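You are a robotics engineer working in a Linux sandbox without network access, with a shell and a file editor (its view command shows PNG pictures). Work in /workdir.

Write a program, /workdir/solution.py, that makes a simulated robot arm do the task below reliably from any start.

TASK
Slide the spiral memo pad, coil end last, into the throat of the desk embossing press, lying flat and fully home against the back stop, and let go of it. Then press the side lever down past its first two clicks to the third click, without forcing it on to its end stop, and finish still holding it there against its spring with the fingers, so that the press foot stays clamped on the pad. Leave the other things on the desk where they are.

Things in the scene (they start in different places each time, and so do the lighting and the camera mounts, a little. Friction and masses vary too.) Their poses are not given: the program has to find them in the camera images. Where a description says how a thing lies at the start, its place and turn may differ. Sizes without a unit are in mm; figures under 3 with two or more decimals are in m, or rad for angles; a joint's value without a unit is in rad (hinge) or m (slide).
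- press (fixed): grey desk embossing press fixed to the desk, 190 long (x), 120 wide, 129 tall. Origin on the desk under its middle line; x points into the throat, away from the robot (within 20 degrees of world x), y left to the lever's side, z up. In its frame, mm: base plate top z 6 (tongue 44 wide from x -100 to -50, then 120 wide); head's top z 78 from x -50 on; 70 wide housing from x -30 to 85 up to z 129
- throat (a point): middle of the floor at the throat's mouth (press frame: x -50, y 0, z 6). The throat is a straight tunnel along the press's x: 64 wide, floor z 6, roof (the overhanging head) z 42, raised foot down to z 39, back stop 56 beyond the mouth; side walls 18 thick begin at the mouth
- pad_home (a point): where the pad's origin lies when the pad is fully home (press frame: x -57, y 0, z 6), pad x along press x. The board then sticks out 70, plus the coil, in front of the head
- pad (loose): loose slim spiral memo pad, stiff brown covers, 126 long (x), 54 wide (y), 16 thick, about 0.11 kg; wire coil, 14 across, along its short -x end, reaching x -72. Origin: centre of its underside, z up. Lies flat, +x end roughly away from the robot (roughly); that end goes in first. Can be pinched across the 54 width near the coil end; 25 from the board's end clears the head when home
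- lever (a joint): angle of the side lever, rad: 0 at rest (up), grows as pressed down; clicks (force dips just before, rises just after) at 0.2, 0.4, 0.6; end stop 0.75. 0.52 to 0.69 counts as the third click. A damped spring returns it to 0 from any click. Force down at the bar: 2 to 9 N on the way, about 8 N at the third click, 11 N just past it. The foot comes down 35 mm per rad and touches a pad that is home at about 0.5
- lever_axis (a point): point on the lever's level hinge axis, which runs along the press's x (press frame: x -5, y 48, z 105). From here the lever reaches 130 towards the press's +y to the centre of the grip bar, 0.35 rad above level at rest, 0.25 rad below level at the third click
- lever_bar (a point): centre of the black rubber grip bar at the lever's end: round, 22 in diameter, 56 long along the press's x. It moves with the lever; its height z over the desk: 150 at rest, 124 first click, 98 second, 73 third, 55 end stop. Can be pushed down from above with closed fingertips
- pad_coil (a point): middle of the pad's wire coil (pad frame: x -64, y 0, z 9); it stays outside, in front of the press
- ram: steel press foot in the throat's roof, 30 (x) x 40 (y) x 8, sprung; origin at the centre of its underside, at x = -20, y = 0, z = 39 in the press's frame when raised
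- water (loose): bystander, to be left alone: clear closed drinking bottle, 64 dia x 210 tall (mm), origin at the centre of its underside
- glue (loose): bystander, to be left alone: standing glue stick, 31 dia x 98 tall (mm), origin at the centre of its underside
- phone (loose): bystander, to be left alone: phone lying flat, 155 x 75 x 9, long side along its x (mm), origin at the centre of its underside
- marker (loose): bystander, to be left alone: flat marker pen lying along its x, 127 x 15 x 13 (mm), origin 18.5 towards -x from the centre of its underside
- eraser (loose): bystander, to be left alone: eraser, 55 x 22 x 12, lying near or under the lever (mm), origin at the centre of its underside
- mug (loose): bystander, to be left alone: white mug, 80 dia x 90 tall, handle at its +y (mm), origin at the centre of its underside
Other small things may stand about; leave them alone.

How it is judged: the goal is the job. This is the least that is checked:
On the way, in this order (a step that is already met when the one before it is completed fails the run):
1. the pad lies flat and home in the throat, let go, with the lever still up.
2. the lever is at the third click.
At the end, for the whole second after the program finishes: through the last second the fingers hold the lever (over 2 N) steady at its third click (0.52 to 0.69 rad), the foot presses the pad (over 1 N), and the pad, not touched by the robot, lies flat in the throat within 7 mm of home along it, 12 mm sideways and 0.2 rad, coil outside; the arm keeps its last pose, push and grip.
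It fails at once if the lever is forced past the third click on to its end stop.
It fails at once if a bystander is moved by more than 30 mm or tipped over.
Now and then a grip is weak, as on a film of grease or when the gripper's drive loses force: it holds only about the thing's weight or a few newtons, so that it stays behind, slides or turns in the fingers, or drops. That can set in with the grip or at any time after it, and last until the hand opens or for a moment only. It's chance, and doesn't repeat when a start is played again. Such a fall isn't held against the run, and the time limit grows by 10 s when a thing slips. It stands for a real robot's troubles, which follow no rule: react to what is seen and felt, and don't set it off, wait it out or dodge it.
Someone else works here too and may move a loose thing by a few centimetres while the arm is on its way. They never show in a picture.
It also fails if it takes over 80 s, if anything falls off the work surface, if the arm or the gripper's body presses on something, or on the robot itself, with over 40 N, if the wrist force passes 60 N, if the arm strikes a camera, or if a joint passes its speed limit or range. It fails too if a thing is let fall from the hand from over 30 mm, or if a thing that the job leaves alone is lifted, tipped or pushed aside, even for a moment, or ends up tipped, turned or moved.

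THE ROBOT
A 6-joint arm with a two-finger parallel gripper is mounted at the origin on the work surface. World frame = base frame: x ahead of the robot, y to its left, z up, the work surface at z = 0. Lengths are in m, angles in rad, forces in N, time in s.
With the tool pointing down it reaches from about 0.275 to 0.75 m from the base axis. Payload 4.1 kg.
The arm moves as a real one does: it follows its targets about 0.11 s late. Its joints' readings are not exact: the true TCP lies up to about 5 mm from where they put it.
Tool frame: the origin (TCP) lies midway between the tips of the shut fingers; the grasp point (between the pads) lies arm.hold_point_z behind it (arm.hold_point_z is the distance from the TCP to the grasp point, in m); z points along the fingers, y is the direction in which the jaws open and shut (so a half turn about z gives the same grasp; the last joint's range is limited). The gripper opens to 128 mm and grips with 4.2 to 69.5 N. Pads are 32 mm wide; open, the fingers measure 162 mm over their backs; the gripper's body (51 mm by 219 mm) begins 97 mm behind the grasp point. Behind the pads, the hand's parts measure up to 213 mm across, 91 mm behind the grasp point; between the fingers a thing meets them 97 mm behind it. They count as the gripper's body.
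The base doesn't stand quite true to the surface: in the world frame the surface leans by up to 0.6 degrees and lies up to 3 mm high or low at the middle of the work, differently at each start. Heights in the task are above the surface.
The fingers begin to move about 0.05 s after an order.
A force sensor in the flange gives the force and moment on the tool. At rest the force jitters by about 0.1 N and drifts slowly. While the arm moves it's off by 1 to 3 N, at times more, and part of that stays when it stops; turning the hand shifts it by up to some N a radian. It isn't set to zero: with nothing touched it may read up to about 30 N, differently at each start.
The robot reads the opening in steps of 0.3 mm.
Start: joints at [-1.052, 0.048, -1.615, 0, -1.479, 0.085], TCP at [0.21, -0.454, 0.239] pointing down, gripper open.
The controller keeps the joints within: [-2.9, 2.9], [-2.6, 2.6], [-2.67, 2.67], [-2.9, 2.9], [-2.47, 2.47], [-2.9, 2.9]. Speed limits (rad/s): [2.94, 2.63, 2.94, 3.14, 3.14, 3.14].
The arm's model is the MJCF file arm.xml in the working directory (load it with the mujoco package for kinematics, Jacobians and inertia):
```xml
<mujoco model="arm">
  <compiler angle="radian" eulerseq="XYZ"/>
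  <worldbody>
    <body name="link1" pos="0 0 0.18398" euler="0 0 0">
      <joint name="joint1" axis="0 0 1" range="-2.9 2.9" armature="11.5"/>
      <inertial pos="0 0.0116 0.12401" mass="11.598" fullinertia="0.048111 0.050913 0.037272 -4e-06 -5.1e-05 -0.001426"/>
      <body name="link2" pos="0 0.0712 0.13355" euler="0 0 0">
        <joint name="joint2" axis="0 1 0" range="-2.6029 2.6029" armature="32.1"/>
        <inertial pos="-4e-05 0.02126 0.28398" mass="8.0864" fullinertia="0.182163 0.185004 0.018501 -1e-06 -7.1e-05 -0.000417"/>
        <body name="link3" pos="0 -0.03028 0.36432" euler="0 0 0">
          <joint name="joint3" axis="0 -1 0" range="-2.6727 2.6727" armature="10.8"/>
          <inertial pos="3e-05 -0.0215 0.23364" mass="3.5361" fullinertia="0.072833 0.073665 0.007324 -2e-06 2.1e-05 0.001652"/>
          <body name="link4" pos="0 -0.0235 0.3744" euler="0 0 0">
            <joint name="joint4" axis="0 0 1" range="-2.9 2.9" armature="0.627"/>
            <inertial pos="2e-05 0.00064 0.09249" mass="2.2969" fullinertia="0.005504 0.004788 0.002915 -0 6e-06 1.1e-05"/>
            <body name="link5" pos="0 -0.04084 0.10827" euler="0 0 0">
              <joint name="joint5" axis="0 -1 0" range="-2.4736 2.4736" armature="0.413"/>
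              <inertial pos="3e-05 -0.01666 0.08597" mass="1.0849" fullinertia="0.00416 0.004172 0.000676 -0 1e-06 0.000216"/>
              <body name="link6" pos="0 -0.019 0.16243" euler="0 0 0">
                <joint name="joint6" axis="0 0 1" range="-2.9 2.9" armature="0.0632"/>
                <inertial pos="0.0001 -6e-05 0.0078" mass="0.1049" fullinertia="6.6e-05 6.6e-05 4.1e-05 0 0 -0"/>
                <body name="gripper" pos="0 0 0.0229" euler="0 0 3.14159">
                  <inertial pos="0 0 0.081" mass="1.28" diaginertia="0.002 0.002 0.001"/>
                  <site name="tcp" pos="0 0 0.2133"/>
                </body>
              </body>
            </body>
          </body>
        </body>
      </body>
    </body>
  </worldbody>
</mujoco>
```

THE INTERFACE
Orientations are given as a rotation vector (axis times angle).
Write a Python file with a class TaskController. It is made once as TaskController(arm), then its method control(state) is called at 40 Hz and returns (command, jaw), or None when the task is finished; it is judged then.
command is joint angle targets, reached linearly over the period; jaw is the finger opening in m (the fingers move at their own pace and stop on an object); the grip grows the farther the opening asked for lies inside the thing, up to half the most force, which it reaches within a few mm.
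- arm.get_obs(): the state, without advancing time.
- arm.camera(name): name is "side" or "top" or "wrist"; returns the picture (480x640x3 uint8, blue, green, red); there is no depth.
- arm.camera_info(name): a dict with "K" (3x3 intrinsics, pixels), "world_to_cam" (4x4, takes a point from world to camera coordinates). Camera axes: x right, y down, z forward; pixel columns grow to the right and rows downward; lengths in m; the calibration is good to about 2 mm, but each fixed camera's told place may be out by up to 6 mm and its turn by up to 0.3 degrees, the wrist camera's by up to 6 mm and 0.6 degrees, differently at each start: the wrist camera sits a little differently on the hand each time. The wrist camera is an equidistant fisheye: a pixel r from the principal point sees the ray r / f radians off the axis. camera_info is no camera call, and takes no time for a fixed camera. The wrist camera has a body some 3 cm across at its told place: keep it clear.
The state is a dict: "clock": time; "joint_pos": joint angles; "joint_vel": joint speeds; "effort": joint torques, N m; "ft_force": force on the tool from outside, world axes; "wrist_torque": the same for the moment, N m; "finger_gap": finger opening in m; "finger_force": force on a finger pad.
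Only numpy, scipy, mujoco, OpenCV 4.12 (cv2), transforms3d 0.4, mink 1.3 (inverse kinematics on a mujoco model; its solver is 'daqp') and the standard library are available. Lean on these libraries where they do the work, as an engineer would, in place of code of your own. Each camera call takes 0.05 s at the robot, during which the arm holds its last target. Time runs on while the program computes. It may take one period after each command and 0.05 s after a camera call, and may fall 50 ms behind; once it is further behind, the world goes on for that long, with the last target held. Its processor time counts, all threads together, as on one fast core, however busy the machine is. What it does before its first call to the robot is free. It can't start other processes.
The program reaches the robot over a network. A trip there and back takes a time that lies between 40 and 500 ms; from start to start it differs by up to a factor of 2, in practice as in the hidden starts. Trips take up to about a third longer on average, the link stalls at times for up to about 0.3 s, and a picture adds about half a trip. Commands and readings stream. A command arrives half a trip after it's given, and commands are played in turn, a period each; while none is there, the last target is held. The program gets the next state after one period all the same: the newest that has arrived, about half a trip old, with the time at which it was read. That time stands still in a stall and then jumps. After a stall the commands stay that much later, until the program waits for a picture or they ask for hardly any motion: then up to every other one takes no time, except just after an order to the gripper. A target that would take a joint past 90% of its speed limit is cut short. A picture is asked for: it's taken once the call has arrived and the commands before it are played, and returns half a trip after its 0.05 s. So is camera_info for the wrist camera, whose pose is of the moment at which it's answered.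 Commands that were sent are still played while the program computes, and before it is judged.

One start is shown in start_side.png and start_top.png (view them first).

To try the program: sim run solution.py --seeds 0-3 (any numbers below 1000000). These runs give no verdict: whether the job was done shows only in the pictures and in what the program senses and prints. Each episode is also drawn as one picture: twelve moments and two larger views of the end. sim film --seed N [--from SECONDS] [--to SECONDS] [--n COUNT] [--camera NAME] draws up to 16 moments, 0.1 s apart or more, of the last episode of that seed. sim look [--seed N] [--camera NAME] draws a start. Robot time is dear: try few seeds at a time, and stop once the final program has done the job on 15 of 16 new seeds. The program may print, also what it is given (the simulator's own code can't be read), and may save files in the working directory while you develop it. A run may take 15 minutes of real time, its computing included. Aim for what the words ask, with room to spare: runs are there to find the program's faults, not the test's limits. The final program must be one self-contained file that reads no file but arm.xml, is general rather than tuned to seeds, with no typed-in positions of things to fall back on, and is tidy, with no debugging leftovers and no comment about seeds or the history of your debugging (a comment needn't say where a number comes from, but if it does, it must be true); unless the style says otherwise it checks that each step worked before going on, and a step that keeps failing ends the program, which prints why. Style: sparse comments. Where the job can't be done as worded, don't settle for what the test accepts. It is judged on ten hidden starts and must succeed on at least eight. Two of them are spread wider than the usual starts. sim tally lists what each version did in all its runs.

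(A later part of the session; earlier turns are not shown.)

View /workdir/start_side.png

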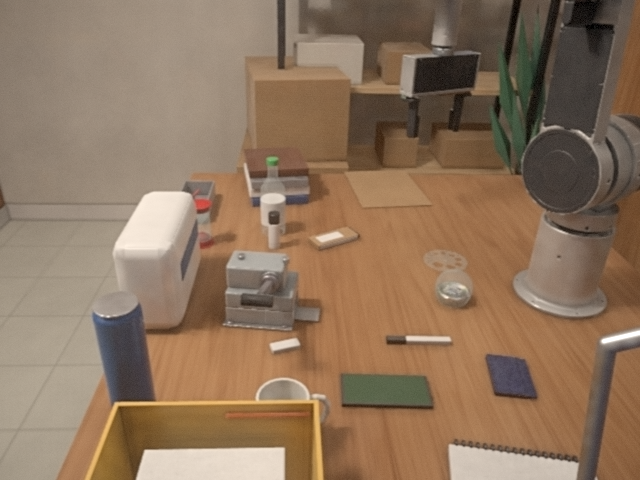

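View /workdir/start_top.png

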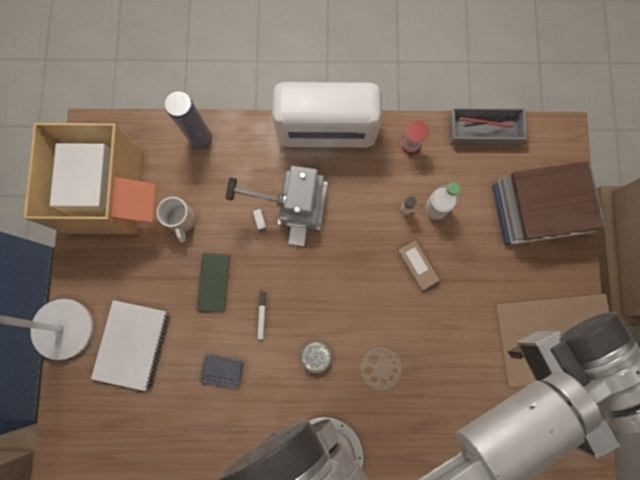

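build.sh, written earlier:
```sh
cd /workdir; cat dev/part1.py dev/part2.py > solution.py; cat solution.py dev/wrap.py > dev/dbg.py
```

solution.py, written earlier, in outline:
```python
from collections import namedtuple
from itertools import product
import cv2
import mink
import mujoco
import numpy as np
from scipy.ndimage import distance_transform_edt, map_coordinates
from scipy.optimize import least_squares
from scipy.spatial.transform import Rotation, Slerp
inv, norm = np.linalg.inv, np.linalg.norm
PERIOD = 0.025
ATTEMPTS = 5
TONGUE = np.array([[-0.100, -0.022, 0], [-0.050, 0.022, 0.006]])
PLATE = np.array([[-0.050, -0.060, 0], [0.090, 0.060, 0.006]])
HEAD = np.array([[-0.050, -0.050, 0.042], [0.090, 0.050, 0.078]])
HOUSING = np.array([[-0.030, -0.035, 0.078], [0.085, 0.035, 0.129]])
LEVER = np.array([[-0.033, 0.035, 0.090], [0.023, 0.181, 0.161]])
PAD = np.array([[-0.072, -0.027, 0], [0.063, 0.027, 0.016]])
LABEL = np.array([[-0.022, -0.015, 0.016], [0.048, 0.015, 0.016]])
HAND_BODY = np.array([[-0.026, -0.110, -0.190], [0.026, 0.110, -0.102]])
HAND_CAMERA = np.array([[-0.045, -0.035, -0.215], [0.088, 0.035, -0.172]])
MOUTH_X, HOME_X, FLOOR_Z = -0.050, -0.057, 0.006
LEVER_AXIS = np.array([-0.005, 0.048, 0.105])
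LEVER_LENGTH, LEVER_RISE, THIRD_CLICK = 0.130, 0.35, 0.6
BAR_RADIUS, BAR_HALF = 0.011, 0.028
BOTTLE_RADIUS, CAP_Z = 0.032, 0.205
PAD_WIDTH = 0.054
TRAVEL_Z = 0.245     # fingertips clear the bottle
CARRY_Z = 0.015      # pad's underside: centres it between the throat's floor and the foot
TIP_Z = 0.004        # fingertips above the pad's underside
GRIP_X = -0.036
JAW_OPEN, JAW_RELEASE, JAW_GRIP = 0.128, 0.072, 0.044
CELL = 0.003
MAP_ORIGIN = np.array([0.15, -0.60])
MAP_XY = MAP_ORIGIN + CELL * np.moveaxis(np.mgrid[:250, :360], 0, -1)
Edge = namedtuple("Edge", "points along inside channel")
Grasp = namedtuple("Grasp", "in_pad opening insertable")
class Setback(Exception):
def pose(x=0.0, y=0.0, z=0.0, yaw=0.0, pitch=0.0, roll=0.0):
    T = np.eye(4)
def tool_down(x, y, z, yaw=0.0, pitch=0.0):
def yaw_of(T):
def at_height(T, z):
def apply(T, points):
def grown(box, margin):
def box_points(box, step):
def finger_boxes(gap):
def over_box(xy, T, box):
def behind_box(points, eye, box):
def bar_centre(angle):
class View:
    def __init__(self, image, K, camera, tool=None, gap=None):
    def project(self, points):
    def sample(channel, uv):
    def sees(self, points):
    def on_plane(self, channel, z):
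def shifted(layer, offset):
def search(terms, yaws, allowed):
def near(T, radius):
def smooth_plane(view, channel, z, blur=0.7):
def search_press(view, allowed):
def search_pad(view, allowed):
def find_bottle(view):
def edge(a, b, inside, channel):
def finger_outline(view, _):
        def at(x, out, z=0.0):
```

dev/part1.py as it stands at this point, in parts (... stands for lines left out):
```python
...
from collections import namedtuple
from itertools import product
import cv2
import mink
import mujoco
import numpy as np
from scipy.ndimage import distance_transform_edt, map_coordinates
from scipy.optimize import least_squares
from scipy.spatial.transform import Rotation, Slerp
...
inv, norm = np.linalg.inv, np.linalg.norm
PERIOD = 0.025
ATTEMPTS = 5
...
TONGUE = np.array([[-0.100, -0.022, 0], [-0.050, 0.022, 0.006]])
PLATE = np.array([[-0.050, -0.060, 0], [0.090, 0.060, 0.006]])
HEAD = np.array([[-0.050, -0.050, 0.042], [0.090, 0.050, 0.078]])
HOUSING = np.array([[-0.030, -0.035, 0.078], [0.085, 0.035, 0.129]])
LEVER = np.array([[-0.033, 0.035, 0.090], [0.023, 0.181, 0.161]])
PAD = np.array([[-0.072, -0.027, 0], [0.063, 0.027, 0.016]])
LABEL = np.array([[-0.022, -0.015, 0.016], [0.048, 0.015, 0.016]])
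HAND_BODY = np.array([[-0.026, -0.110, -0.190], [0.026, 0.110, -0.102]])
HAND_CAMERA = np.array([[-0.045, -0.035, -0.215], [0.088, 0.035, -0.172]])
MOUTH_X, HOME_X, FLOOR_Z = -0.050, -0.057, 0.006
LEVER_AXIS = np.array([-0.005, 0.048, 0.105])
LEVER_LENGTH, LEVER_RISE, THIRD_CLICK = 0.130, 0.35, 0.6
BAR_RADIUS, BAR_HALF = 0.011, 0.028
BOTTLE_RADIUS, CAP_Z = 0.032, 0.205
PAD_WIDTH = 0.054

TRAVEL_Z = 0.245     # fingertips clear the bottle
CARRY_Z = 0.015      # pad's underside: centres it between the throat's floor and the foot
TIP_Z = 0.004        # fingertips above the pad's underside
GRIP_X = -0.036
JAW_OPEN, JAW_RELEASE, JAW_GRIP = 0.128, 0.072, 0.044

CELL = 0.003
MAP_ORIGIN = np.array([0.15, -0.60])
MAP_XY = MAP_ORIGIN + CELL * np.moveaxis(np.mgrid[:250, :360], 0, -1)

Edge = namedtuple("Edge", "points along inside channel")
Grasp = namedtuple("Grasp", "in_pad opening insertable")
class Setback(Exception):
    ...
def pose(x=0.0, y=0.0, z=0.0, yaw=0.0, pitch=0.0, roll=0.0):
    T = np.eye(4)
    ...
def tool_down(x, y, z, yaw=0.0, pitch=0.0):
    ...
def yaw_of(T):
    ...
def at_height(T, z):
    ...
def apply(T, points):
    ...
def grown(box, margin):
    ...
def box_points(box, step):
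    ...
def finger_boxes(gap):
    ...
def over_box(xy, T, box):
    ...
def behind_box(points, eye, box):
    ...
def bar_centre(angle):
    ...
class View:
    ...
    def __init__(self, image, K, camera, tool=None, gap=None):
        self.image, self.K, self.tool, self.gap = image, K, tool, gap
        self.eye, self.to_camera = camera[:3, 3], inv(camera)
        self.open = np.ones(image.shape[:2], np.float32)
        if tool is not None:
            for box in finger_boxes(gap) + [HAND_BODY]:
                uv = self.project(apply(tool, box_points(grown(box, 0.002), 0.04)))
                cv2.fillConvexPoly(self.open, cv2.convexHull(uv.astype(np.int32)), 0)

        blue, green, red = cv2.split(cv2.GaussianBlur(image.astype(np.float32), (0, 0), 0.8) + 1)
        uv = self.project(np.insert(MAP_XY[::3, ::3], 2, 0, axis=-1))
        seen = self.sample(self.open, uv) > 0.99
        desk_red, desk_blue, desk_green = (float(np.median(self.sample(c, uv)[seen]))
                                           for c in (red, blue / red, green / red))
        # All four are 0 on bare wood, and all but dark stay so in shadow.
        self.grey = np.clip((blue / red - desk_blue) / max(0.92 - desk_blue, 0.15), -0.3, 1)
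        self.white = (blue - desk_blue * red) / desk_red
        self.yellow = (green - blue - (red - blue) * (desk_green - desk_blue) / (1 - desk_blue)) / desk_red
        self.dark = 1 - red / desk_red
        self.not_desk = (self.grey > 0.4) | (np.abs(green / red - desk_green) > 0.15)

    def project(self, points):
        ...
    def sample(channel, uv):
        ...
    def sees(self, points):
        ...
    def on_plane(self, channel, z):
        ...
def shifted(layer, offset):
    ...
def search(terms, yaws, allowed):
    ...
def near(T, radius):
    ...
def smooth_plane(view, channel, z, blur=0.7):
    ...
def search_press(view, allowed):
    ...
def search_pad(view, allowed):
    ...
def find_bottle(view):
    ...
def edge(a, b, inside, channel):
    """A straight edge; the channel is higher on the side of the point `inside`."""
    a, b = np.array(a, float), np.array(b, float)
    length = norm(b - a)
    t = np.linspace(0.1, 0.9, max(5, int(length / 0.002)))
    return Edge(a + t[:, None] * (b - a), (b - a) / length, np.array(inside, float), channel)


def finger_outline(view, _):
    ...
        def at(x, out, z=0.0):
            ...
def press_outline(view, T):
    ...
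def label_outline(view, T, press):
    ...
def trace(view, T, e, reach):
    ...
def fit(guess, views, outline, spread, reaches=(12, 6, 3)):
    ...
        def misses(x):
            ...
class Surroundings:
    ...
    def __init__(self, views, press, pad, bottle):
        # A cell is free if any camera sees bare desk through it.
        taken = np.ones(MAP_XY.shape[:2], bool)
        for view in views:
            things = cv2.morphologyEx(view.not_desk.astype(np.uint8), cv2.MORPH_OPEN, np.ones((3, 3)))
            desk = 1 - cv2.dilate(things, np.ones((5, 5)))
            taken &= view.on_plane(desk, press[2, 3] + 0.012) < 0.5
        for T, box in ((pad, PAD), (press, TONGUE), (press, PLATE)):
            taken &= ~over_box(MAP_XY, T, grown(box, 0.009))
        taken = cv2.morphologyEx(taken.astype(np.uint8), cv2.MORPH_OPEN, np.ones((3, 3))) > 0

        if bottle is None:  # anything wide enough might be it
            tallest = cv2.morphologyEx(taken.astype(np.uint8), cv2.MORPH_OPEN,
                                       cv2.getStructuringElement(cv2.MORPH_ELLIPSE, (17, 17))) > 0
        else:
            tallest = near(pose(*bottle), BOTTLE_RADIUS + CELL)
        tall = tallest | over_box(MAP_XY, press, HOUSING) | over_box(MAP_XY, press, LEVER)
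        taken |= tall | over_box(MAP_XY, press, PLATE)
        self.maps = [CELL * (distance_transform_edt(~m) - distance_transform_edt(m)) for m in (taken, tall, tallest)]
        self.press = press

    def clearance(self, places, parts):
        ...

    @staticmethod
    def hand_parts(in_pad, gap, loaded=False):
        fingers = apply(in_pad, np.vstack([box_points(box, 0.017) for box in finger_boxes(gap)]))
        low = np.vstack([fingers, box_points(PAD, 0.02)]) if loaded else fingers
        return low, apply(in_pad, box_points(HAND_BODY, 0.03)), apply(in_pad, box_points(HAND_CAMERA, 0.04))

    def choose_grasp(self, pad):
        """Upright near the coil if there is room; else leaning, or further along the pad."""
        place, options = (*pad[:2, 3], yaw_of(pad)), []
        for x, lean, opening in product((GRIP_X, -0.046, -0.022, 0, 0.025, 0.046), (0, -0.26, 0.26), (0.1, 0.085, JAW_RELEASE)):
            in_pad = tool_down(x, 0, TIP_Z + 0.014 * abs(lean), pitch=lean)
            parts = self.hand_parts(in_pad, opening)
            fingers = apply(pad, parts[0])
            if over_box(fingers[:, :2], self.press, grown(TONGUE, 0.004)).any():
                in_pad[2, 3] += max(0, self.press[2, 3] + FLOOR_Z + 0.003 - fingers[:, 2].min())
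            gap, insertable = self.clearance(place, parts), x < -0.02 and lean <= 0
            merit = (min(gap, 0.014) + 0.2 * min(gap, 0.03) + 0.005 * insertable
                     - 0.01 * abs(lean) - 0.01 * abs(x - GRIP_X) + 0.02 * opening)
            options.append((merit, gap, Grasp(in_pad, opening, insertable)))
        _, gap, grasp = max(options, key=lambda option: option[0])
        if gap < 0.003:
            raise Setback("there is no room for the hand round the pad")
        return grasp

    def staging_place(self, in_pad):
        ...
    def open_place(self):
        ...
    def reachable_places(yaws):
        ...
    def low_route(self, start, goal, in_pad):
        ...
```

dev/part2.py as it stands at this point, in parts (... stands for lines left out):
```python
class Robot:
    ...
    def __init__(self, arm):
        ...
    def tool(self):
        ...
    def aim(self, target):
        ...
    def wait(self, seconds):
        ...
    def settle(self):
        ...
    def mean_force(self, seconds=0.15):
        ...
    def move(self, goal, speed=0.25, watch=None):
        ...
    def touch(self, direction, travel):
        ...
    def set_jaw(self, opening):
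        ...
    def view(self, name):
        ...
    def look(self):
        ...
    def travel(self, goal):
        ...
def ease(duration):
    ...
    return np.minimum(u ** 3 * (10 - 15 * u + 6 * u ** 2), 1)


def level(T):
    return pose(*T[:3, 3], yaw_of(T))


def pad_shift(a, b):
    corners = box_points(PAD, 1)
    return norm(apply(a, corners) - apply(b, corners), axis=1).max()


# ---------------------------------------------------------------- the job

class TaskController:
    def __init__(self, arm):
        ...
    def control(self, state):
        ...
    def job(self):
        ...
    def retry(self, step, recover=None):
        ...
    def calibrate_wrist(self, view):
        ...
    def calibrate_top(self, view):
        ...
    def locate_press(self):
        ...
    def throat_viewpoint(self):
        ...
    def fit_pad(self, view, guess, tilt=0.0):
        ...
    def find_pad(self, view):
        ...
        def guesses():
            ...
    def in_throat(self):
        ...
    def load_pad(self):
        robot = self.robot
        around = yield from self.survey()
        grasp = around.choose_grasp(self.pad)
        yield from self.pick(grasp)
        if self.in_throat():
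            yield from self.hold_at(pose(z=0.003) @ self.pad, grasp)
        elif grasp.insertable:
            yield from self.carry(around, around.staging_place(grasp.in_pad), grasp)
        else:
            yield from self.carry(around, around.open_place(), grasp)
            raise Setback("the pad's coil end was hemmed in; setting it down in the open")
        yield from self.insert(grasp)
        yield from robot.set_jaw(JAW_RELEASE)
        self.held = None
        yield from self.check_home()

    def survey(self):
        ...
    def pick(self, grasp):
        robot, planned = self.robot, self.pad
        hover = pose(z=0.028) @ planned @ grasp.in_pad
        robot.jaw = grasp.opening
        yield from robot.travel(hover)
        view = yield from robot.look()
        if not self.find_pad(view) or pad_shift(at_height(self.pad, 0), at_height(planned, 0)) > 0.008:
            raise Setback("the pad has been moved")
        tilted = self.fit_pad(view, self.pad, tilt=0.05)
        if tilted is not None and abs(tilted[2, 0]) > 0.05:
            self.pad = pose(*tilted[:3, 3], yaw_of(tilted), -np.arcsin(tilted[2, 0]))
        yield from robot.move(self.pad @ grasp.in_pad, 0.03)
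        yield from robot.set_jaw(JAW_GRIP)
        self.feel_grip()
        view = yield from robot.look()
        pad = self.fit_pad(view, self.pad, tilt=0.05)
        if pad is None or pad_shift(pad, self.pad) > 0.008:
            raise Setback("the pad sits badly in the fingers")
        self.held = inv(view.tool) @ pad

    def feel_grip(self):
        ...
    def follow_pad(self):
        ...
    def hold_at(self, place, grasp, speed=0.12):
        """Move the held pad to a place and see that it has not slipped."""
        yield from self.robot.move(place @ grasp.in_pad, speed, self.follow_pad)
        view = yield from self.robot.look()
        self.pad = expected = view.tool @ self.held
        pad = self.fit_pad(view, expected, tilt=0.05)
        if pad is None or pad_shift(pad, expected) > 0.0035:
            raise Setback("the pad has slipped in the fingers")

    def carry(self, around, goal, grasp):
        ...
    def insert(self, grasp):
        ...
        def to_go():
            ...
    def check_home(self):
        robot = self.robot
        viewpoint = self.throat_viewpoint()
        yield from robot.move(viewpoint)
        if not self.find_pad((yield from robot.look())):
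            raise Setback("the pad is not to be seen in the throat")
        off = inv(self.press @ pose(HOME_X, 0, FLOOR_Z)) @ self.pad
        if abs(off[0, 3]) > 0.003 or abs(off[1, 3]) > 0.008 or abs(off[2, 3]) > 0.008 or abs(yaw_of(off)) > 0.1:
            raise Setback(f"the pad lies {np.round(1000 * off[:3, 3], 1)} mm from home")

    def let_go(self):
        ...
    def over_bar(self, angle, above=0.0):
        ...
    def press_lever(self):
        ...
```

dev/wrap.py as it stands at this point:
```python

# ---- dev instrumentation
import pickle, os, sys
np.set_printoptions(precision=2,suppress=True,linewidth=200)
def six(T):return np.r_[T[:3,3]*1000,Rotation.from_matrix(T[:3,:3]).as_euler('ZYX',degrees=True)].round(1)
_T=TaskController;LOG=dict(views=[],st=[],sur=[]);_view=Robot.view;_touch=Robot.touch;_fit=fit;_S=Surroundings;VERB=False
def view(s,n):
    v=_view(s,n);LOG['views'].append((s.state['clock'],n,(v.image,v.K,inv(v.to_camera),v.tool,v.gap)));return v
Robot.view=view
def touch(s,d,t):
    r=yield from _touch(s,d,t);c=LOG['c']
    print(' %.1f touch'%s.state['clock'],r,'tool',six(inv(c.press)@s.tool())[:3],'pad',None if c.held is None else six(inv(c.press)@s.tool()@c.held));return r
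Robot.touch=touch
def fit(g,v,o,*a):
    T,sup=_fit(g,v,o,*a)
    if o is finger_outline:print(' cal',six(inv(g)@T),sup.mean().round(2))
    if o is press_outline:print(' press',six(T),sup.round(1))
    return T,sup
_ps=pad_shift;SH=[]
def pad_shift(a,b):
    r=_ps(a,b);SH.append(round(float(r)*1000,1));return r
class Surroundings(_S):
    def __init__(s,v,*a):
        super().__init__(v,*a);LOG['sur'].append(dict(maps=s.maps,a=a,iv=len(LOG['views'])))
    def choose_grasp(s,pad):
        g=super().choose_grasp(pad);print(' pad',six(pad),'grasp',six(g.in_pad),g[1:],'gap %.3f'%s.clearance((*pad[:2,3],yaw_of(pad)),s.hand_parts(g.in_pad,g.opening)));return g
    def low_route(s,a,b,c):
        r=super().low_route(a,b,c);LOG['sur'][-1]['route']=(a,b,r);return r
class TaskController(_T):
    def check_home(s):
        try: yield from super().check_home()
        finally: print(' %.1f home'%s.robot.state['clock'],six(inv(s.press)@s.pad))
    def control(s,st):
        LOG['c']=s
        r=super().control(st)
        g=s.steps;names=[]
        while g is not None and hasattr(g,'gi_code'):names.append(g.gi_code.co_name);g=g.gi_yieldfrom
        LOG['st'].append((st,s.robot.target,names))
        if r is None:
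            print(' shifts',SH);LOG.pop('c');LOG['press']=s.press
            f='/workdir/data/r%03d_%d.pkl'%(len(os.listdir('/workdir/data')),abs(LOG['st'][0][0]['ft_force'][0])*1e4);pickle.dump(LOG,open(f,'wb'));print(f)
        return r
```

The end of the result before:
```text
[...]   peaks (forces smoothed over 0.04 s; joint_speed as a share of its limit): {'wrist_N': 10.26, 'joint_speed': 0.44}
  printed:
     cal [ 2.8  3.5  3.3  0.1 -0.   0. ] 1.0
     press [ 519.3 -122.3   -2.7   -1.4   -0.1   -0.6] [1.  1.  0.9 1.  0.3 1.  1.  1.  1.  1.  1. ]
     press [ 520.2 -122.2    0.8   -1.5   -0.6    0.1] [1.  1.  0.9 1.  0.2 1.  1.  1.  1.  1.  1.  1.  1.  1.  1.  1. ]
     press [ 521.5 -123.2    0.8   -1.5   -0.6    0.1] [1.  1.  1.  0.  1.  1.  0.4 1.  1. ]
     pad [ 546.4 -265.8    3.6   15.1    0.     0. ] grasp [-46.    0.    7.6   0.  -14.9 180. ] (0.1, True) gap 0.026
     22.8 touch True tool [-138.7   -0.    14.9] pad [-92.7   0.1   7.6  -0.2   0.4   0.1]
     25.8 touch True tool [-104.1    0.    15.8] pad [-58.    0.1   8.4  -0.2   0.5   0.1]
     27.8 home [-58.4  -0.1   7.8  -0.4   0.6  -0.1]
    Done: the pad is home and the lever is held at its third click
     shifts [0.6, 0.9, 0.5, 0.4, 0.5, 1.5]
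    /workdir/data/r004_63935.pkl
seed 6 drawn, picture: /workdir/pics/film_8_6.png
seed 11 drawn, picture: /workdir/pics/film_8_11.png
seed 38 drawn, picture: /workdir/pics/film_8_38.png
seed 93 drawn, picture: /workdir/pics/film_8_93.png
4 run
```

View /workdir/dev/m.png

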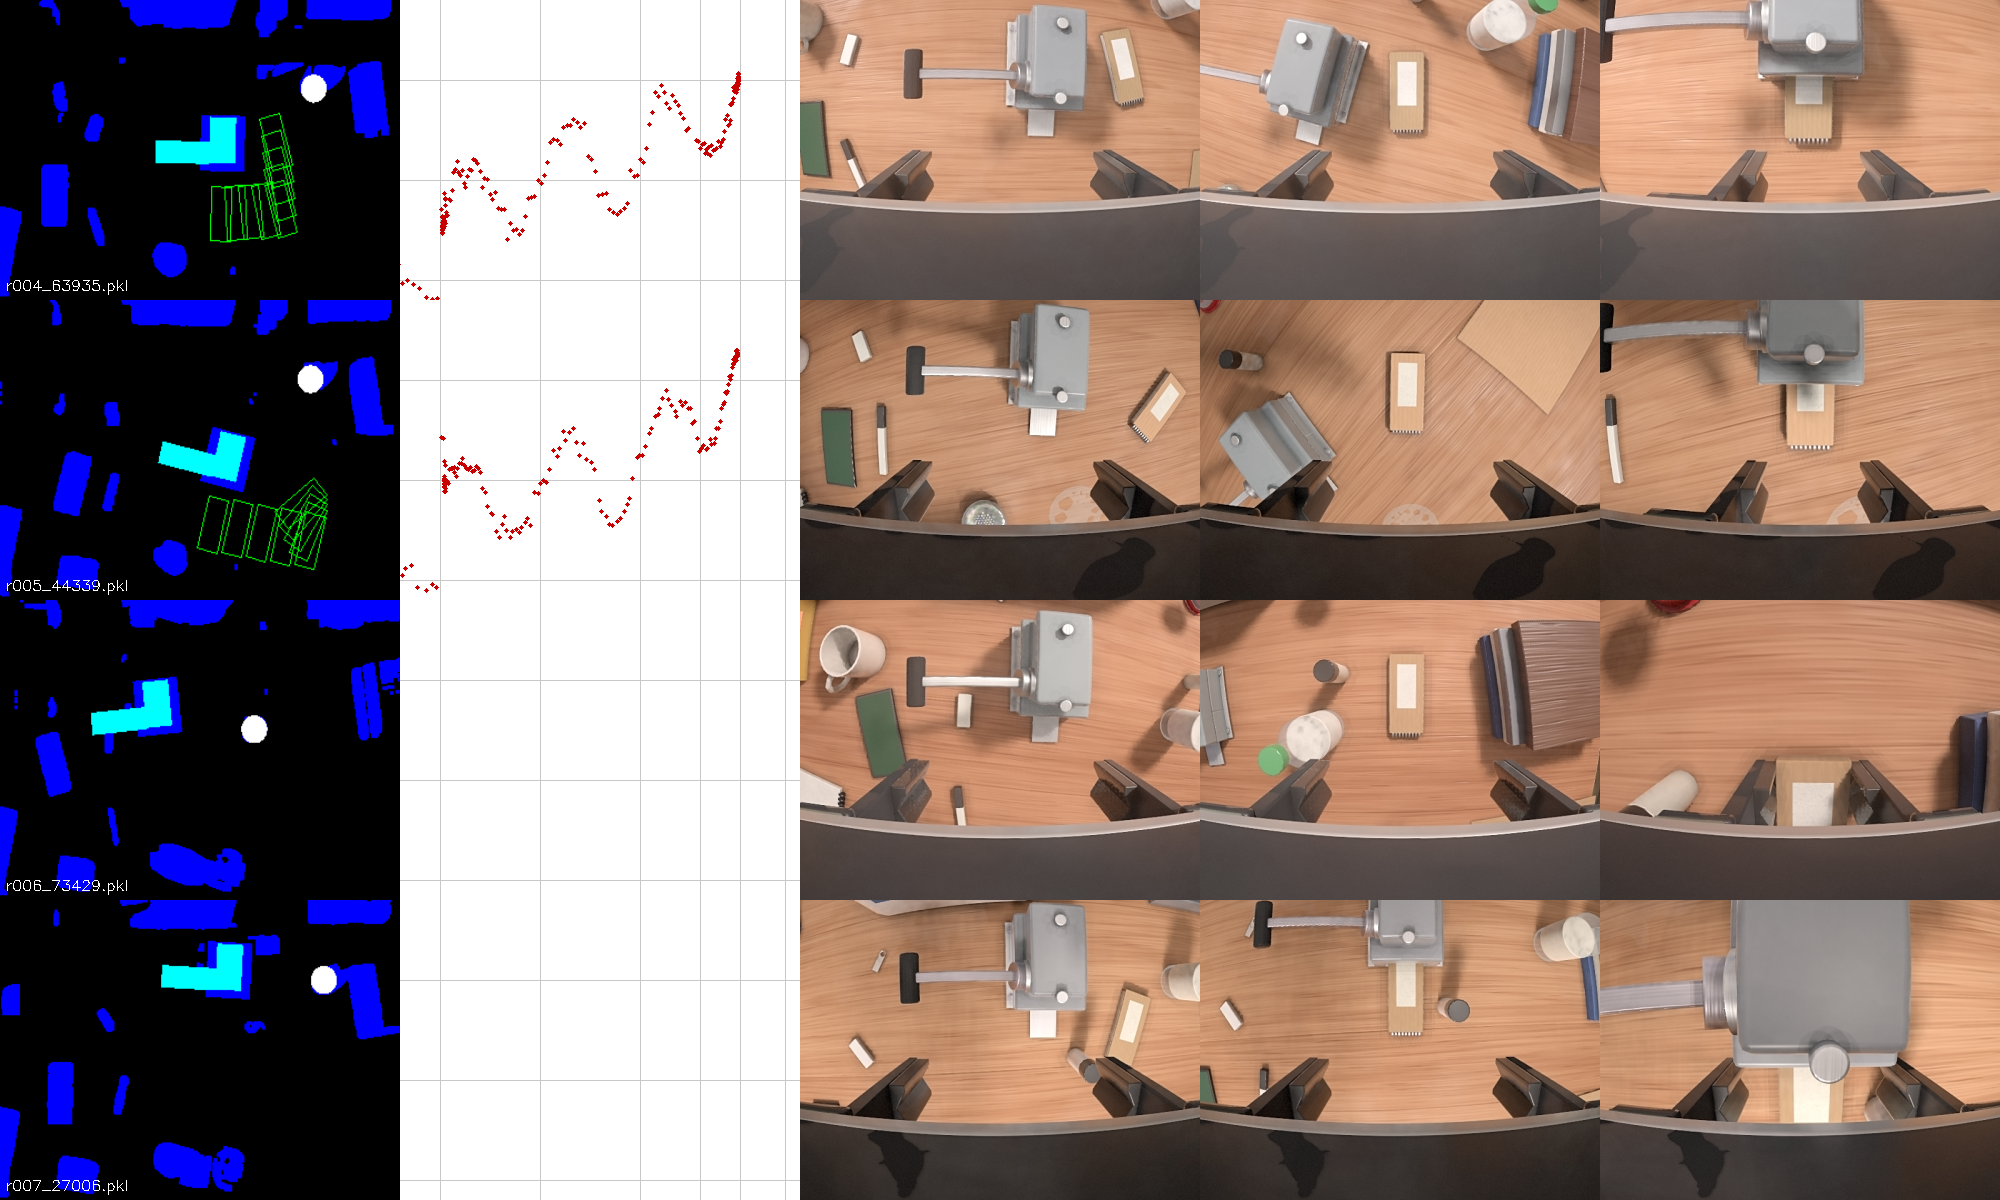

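```bash
cd /workdir; cat > dev/t3.py <<'E'
import sys,pickle,glob;sys.path.insert(0,'.')
from solution import *
ld=lambda k:pickle.load(open(glob.glob('data/r%03d_*'%k)[0],'rb'))
rows=[]
for k,g in ((5,(.62,-.2)),(6,(.66,-.22)),(7,(.58,-.2)),(4,(.73,-.24))):
    L=ld(k);S=L['sur'][0];V=[View(*v[2]) for v in L['views'][S['iv']-3:S['iv']]];r=[]
    for v in V:
        c=v.project(np.r_[g,.04]);h=160 if v.tool is not None else 80
        G=cv2.applyColorMap((np.clip(v.grey,0,1)*255).astype(np.uint8),cv2.COLORMAP_JET)
        r+=[cv2.resize(cv2.getRectSubPix(i,(h,h),tuple(c)),(320,320)) for i in (v.image,G)]
    rows.append(np.hstack(r))
a=View(*ld(6)['views'][-1][2]);b=View(*[v for v in ld(7)['views'] if v[0]<23.8][-1][2])
f=lambda v:(v.image*(.6+.4*v.open[...,None])+np.array([60,0,0])*(1-v.open[...,None])).astype(np.uint8)
rows.append(np.hstack([f(a),f(b),cv2.cvtColor(np.clip(b.white*400+50,0,255).astype(np.uint8),8)]))
cv2.imwrite('dev/m.png',np.vstack(rows))
E
python dev/t3.py
```

View /workdir/dev/m.png

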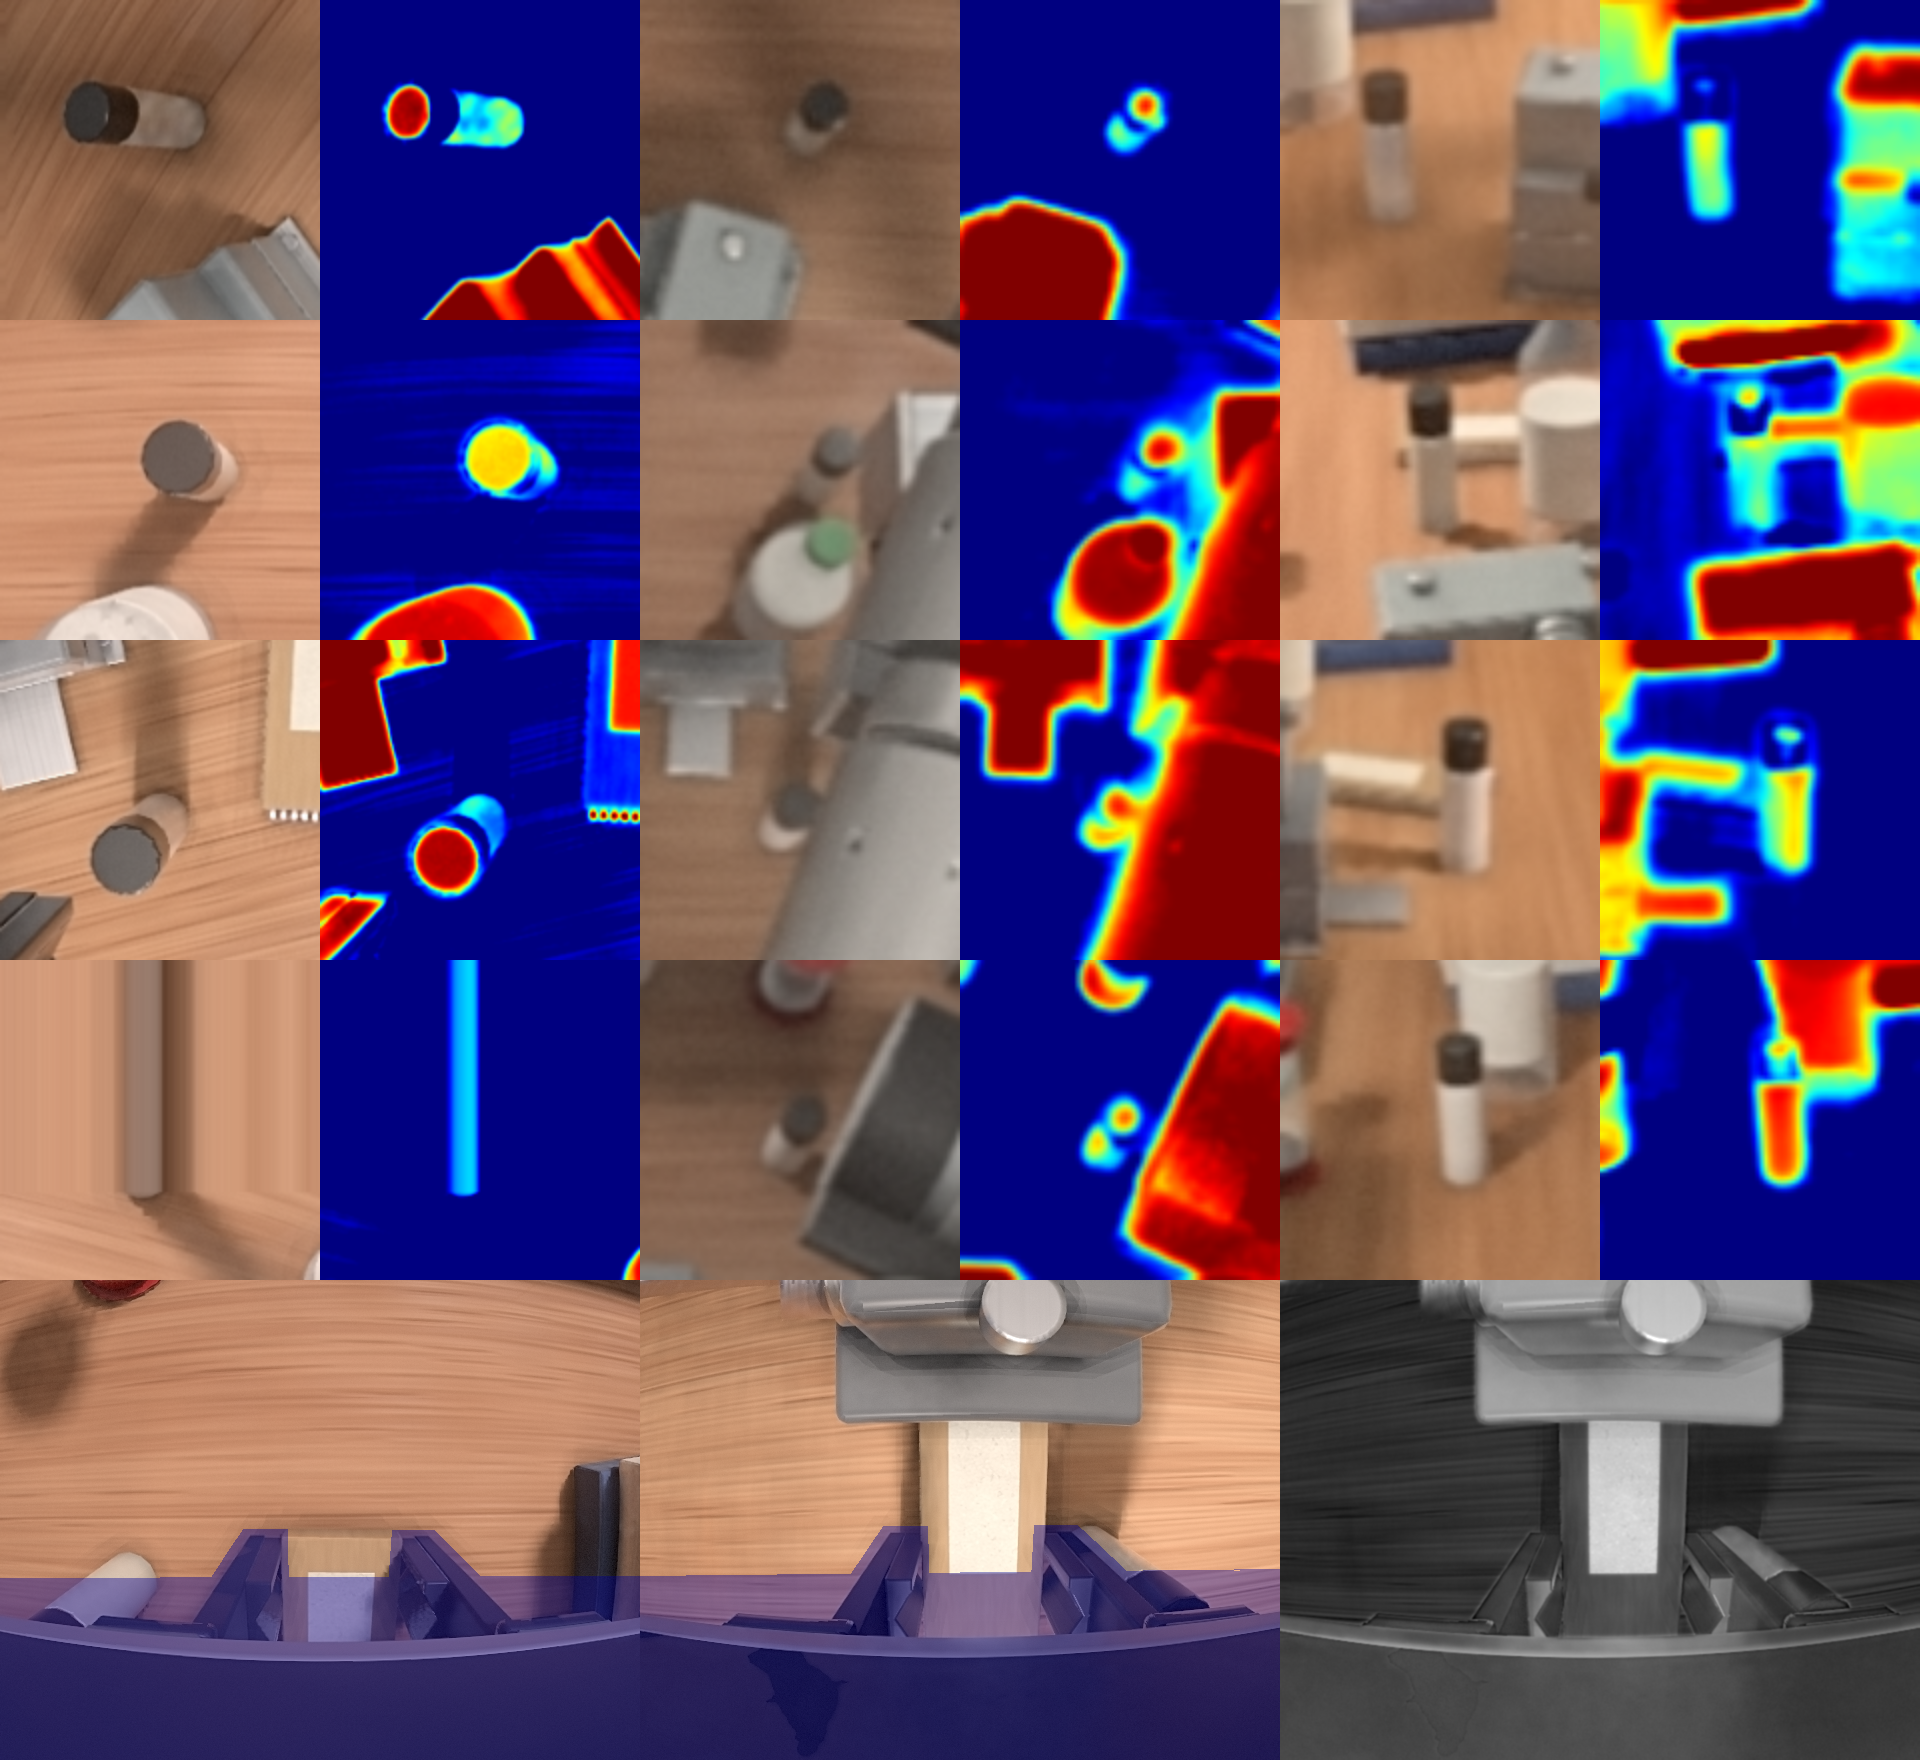

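```bash
cd /workdir; python - <<'E'
def rep(s,a,b):
    assert s.count(a)==1,a
    return s.replace(a,b)
s=open('dev/part1.py').read()
s=rep(s,'''            for box in finger_boxes(gap) + [HAND_BODY]:
''','''            body = [np.clip(HAND_BODY, [-1, y, -1], [1, y + 0.02, 1]) for y in np.arange(-0.11, 0.1, 0.02)]
            for box in finger_boxes(gap) + body:  # in slices, as the fisheye bends long edges
''')
s=rep(s,'''        self.not_desk = (self.grey > 0.4) | (np.abs(green / red - desk_green) > 0.15)
''','''        self.tinted = np.abs(green / red - desk_green) > 0.15

    def things(self):
        """Mask of what is not bare desk, allowing for its sheen."""
        sheen = cv2.medianBlur((100 * self.grey + 50).astype(np.uint8), 51) / 100 - 0.5
        mask = (self.grey - np.clip(sheen, -0.08, 0.25) > 0.17) | self.tinted | (self.dark > 0.7)
        return cv2.morphologyEx(mask.astype(np.uint8), cv2.MORPH_OPEN, np.ones((3, 3)))
''')
s=rep(s,'''        for view in views:
            things = cv2.morphologyEx(view.not_desk.astype(np.uint8), cv2.MORPH_OPEN, np.ones((3, 3)))
            desk = 1 - cv2.dilate(things, np.ones((5, 5)))
''','''        for view, slack in zip(views, (7, 3, 9)):  # pixels, for the wrist, top and side cameras
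            desk = 1 - cv2.dilate(view.things(), np.ones((slack, slack)))
''')
s=rep(s,"    t = np.linspace(0.1, 0.9, max(5, int(length / 0.002)))\n","    end = min(0.1, 0.002 / length)\n    t = np.linspace(end, 1 - end, max(5, int(length / 0.002)))\n")
s=rep(s,"0.128, 0.072, 0.044","0.128, 0.064, 0.044")
s=rep(s,"def choose_grasp(self, pad):","def choose_grasp(self, pad, in_throat):")
s=rep(s,'''        for x, lean, opening in product((GRIP_X, -0.046, -0.022, 0, 0.025, 0.046), (0, -0.26, 0.26), (0.1, 0.085, JAW_RELEASE)):
''','''        for x, lean, opening in product((GRIP_X, -0.046, -0.024, 0, 0.025, 0.046), (0, -0.26, 0.26),
                                        (0.1, 0.085, 0.072, JAW_RELEASE)):
            insertable = x < 0 and lean <= 0
            if in_throat and not insertable:
                continue
''')
s=rep(s,"gap, insertable = self.clearance(place, parts), x < -0.02 and lean <= 0","gap = self.clearance(place, parts)")
s=rep(s,"        if gap < 0.003:\n","        if gap < (-CELL if in_throat else CELL):  # in the throat, the hand has been here before\n")
open('dev/part1.py','w').write(s)
s=open('dev/part2.py').read()
s=rep(s,"choose_grasp(self.pad)","choose_grasp(self.pad, self.in_throat())")
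s=rep(s,'''def pad_shift(a, b):
    corners = box_points(PAD, 1)
    return norm(apply(a, corners) - apply(b, corners), axis=1).max()
''','''def displacement(a, b, points):
    return norm(apply(a, points) - apply(b, points), axis=1).max()
''')
s=rep(s,'''        if not self.find_pad(view) or pad_shift(at_height(self.pad, 0), at_height(planned, 0)) > 0.008:
''','''        if not self.find_pad(view) or displacement(self.pad, at_height(planned, self.pad[2, 3]), PAD) > 0.008:
''')
s=rep(s,'''        view = yield from robot.look()
        pad = self.fit_pad(view, self.pad, tilt=0.05)
        if pad is None or pad_shift(pad, self.pad) > 0.008:
            raise Setback("the pad sits badly in the fingers")
        self.held = inv(view.tool) @ pad
''','''        self.held = yield from self.see_grip(inv(grasp.in_pad), 0.008)

    def see_grip(self, held, tolerance):
        """The pad in the tool's frame, which must be close to `held`."""
        view = yield from self.robot.look()
        expected = view.tool @ held
        pad = self.fit_pad(view, expected, tilt=0.05)
        if pad is None or any(displacement(pad, expected, e.points) > tolerance
                              for e in label_outline(view, pad, self.press)):
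            raise Setback("the pad has slipped in the fingers")
        return inv(view.tool) @ pad
''')
s=rep(s,'''        view = yield from self.robot.look()
        self.pad = expected = view.tool @ self.held
        pad = self.fit_pad(view, expected, tilt=0.05)
        if pad is None or pad_shift(pad, expected) > 0.0035:
            raise Setback("the pad has slipped in the fingers")
''','''        yield from self.see_grip(self.held, 0.003)
''')
s=rep(s,'''        yield from robot.move(viewpoint)
''','''        yield from robot.move(at_height(robot.target, viewpoint[2, 3]))
        yield from robot.move(viewpoint)
''')
open('dev/part2.py','w').write(s)
s=open('dev/wrap.py').read()
s=s.replace("pad_shift","displacement").replace("def displacement(a,b)","def displacement(*a)").replace("_ps(a,b)","_ps(*a)").replace("choose_grasp(s,pad)","choose_grasp(s,pad,t)").replace("choose_grasp(pad)","choose_grasp(pad,t)")
open('dev/wrap.py','w').write(s)
E
sh dev/build.sh; cat > dev/t4.py <<'E'
import sys,pickle,glob;sys.path.insert(0,'.')
from solution import *
ld=lambda k:pickle.load(open(glob.glob('data/r%03d_*'%k)[0],'rb'))
ims=[]
for k in map(int,sys.argv[1:]):
    L=ld(k);S=L['sur'][0];V=[View(*v[2]) for v in L['views'][S['iv']-3:S['iv']]];A=Surroundings(V,*S['a']);top=View(*L['views'][0][2][:2],inv(V[1].to_camera))
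    m=np.dstack([top.on_plane(c.astype(np.float32),0) for c in cv2.split(top.image)]).astype(np.uint8);m=cv2.resize(m,None,fx=2,fy=2)
    cv2.drawContours(m,cv2.findContours(cv2.resize((A.maps[0]<0).astype(np.uint8),None,fx=2,fy=2),1,1)[0],-1,(255,0,0))
    pad=S['a'][1];g=A.choose_grasp(pad,False);a=np.array([*pad[:2,3],yaw_of(pad)]);b=A.staging_place(g.in_pad) if g.insertable else A.open_place();r=A.low_route(a,b,g.in_pad);w=[a]+(r or [b])
    px=lambda p:(2*(p[:,:2]-MAP_ORIGIN)/CELL)[:,::-1].round().astype(np.int32)
    for p,q in zip(w,w[1:]):
        for x,y,t in np.linspace(p,q,4):cv2.polylines(m,[cv2.convexHull(px(apply(pose(x,y,0,t),box_points(PAD,1))))],True,(0,255,0) if r else (0,0,255))
    print(k,g.in_pad[0,2:].round(3),g[1:],[A.clearance(np.linspace(p,q,30),A.hand_parts(g.in_pad,.054,True)).min().round(3) for p,q in zip(w,w[1:])])
    ims.append(m[::-1,::-1][:,50:])
while len(ims)%3:ims.append(ims[0]*0)
cv2.imwrite('dev/m.png',np.vstack([np.hstack(ims[i:i+3]) for i in range(0,len(ims),3)]))
E
python dev/t4.py 2 3 4 5 6 7
```

View /workdir/dev/m.png

```text
2 [ 0.    -0.036] (0.1, True) [np.float64(0.051), np.float64(0.04)]
3 [ 0.    -0.036] (0.1, True) [np.float64(0.036), np.float64(0.004)]
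4 [ 0.257 -0.046] (0.1, True) [np.float64(0.026), np.float64(0.018)]
5 [ 0.    -0.036] (0.1, True) [np.float64(-0.015)]
6 [0.    0.046] (0.1, False) [np.float64(0.013), np.float64(0.016)]
7 [ 0.    -0.024] (0.064, True) [np.float64(-0.013)]
```

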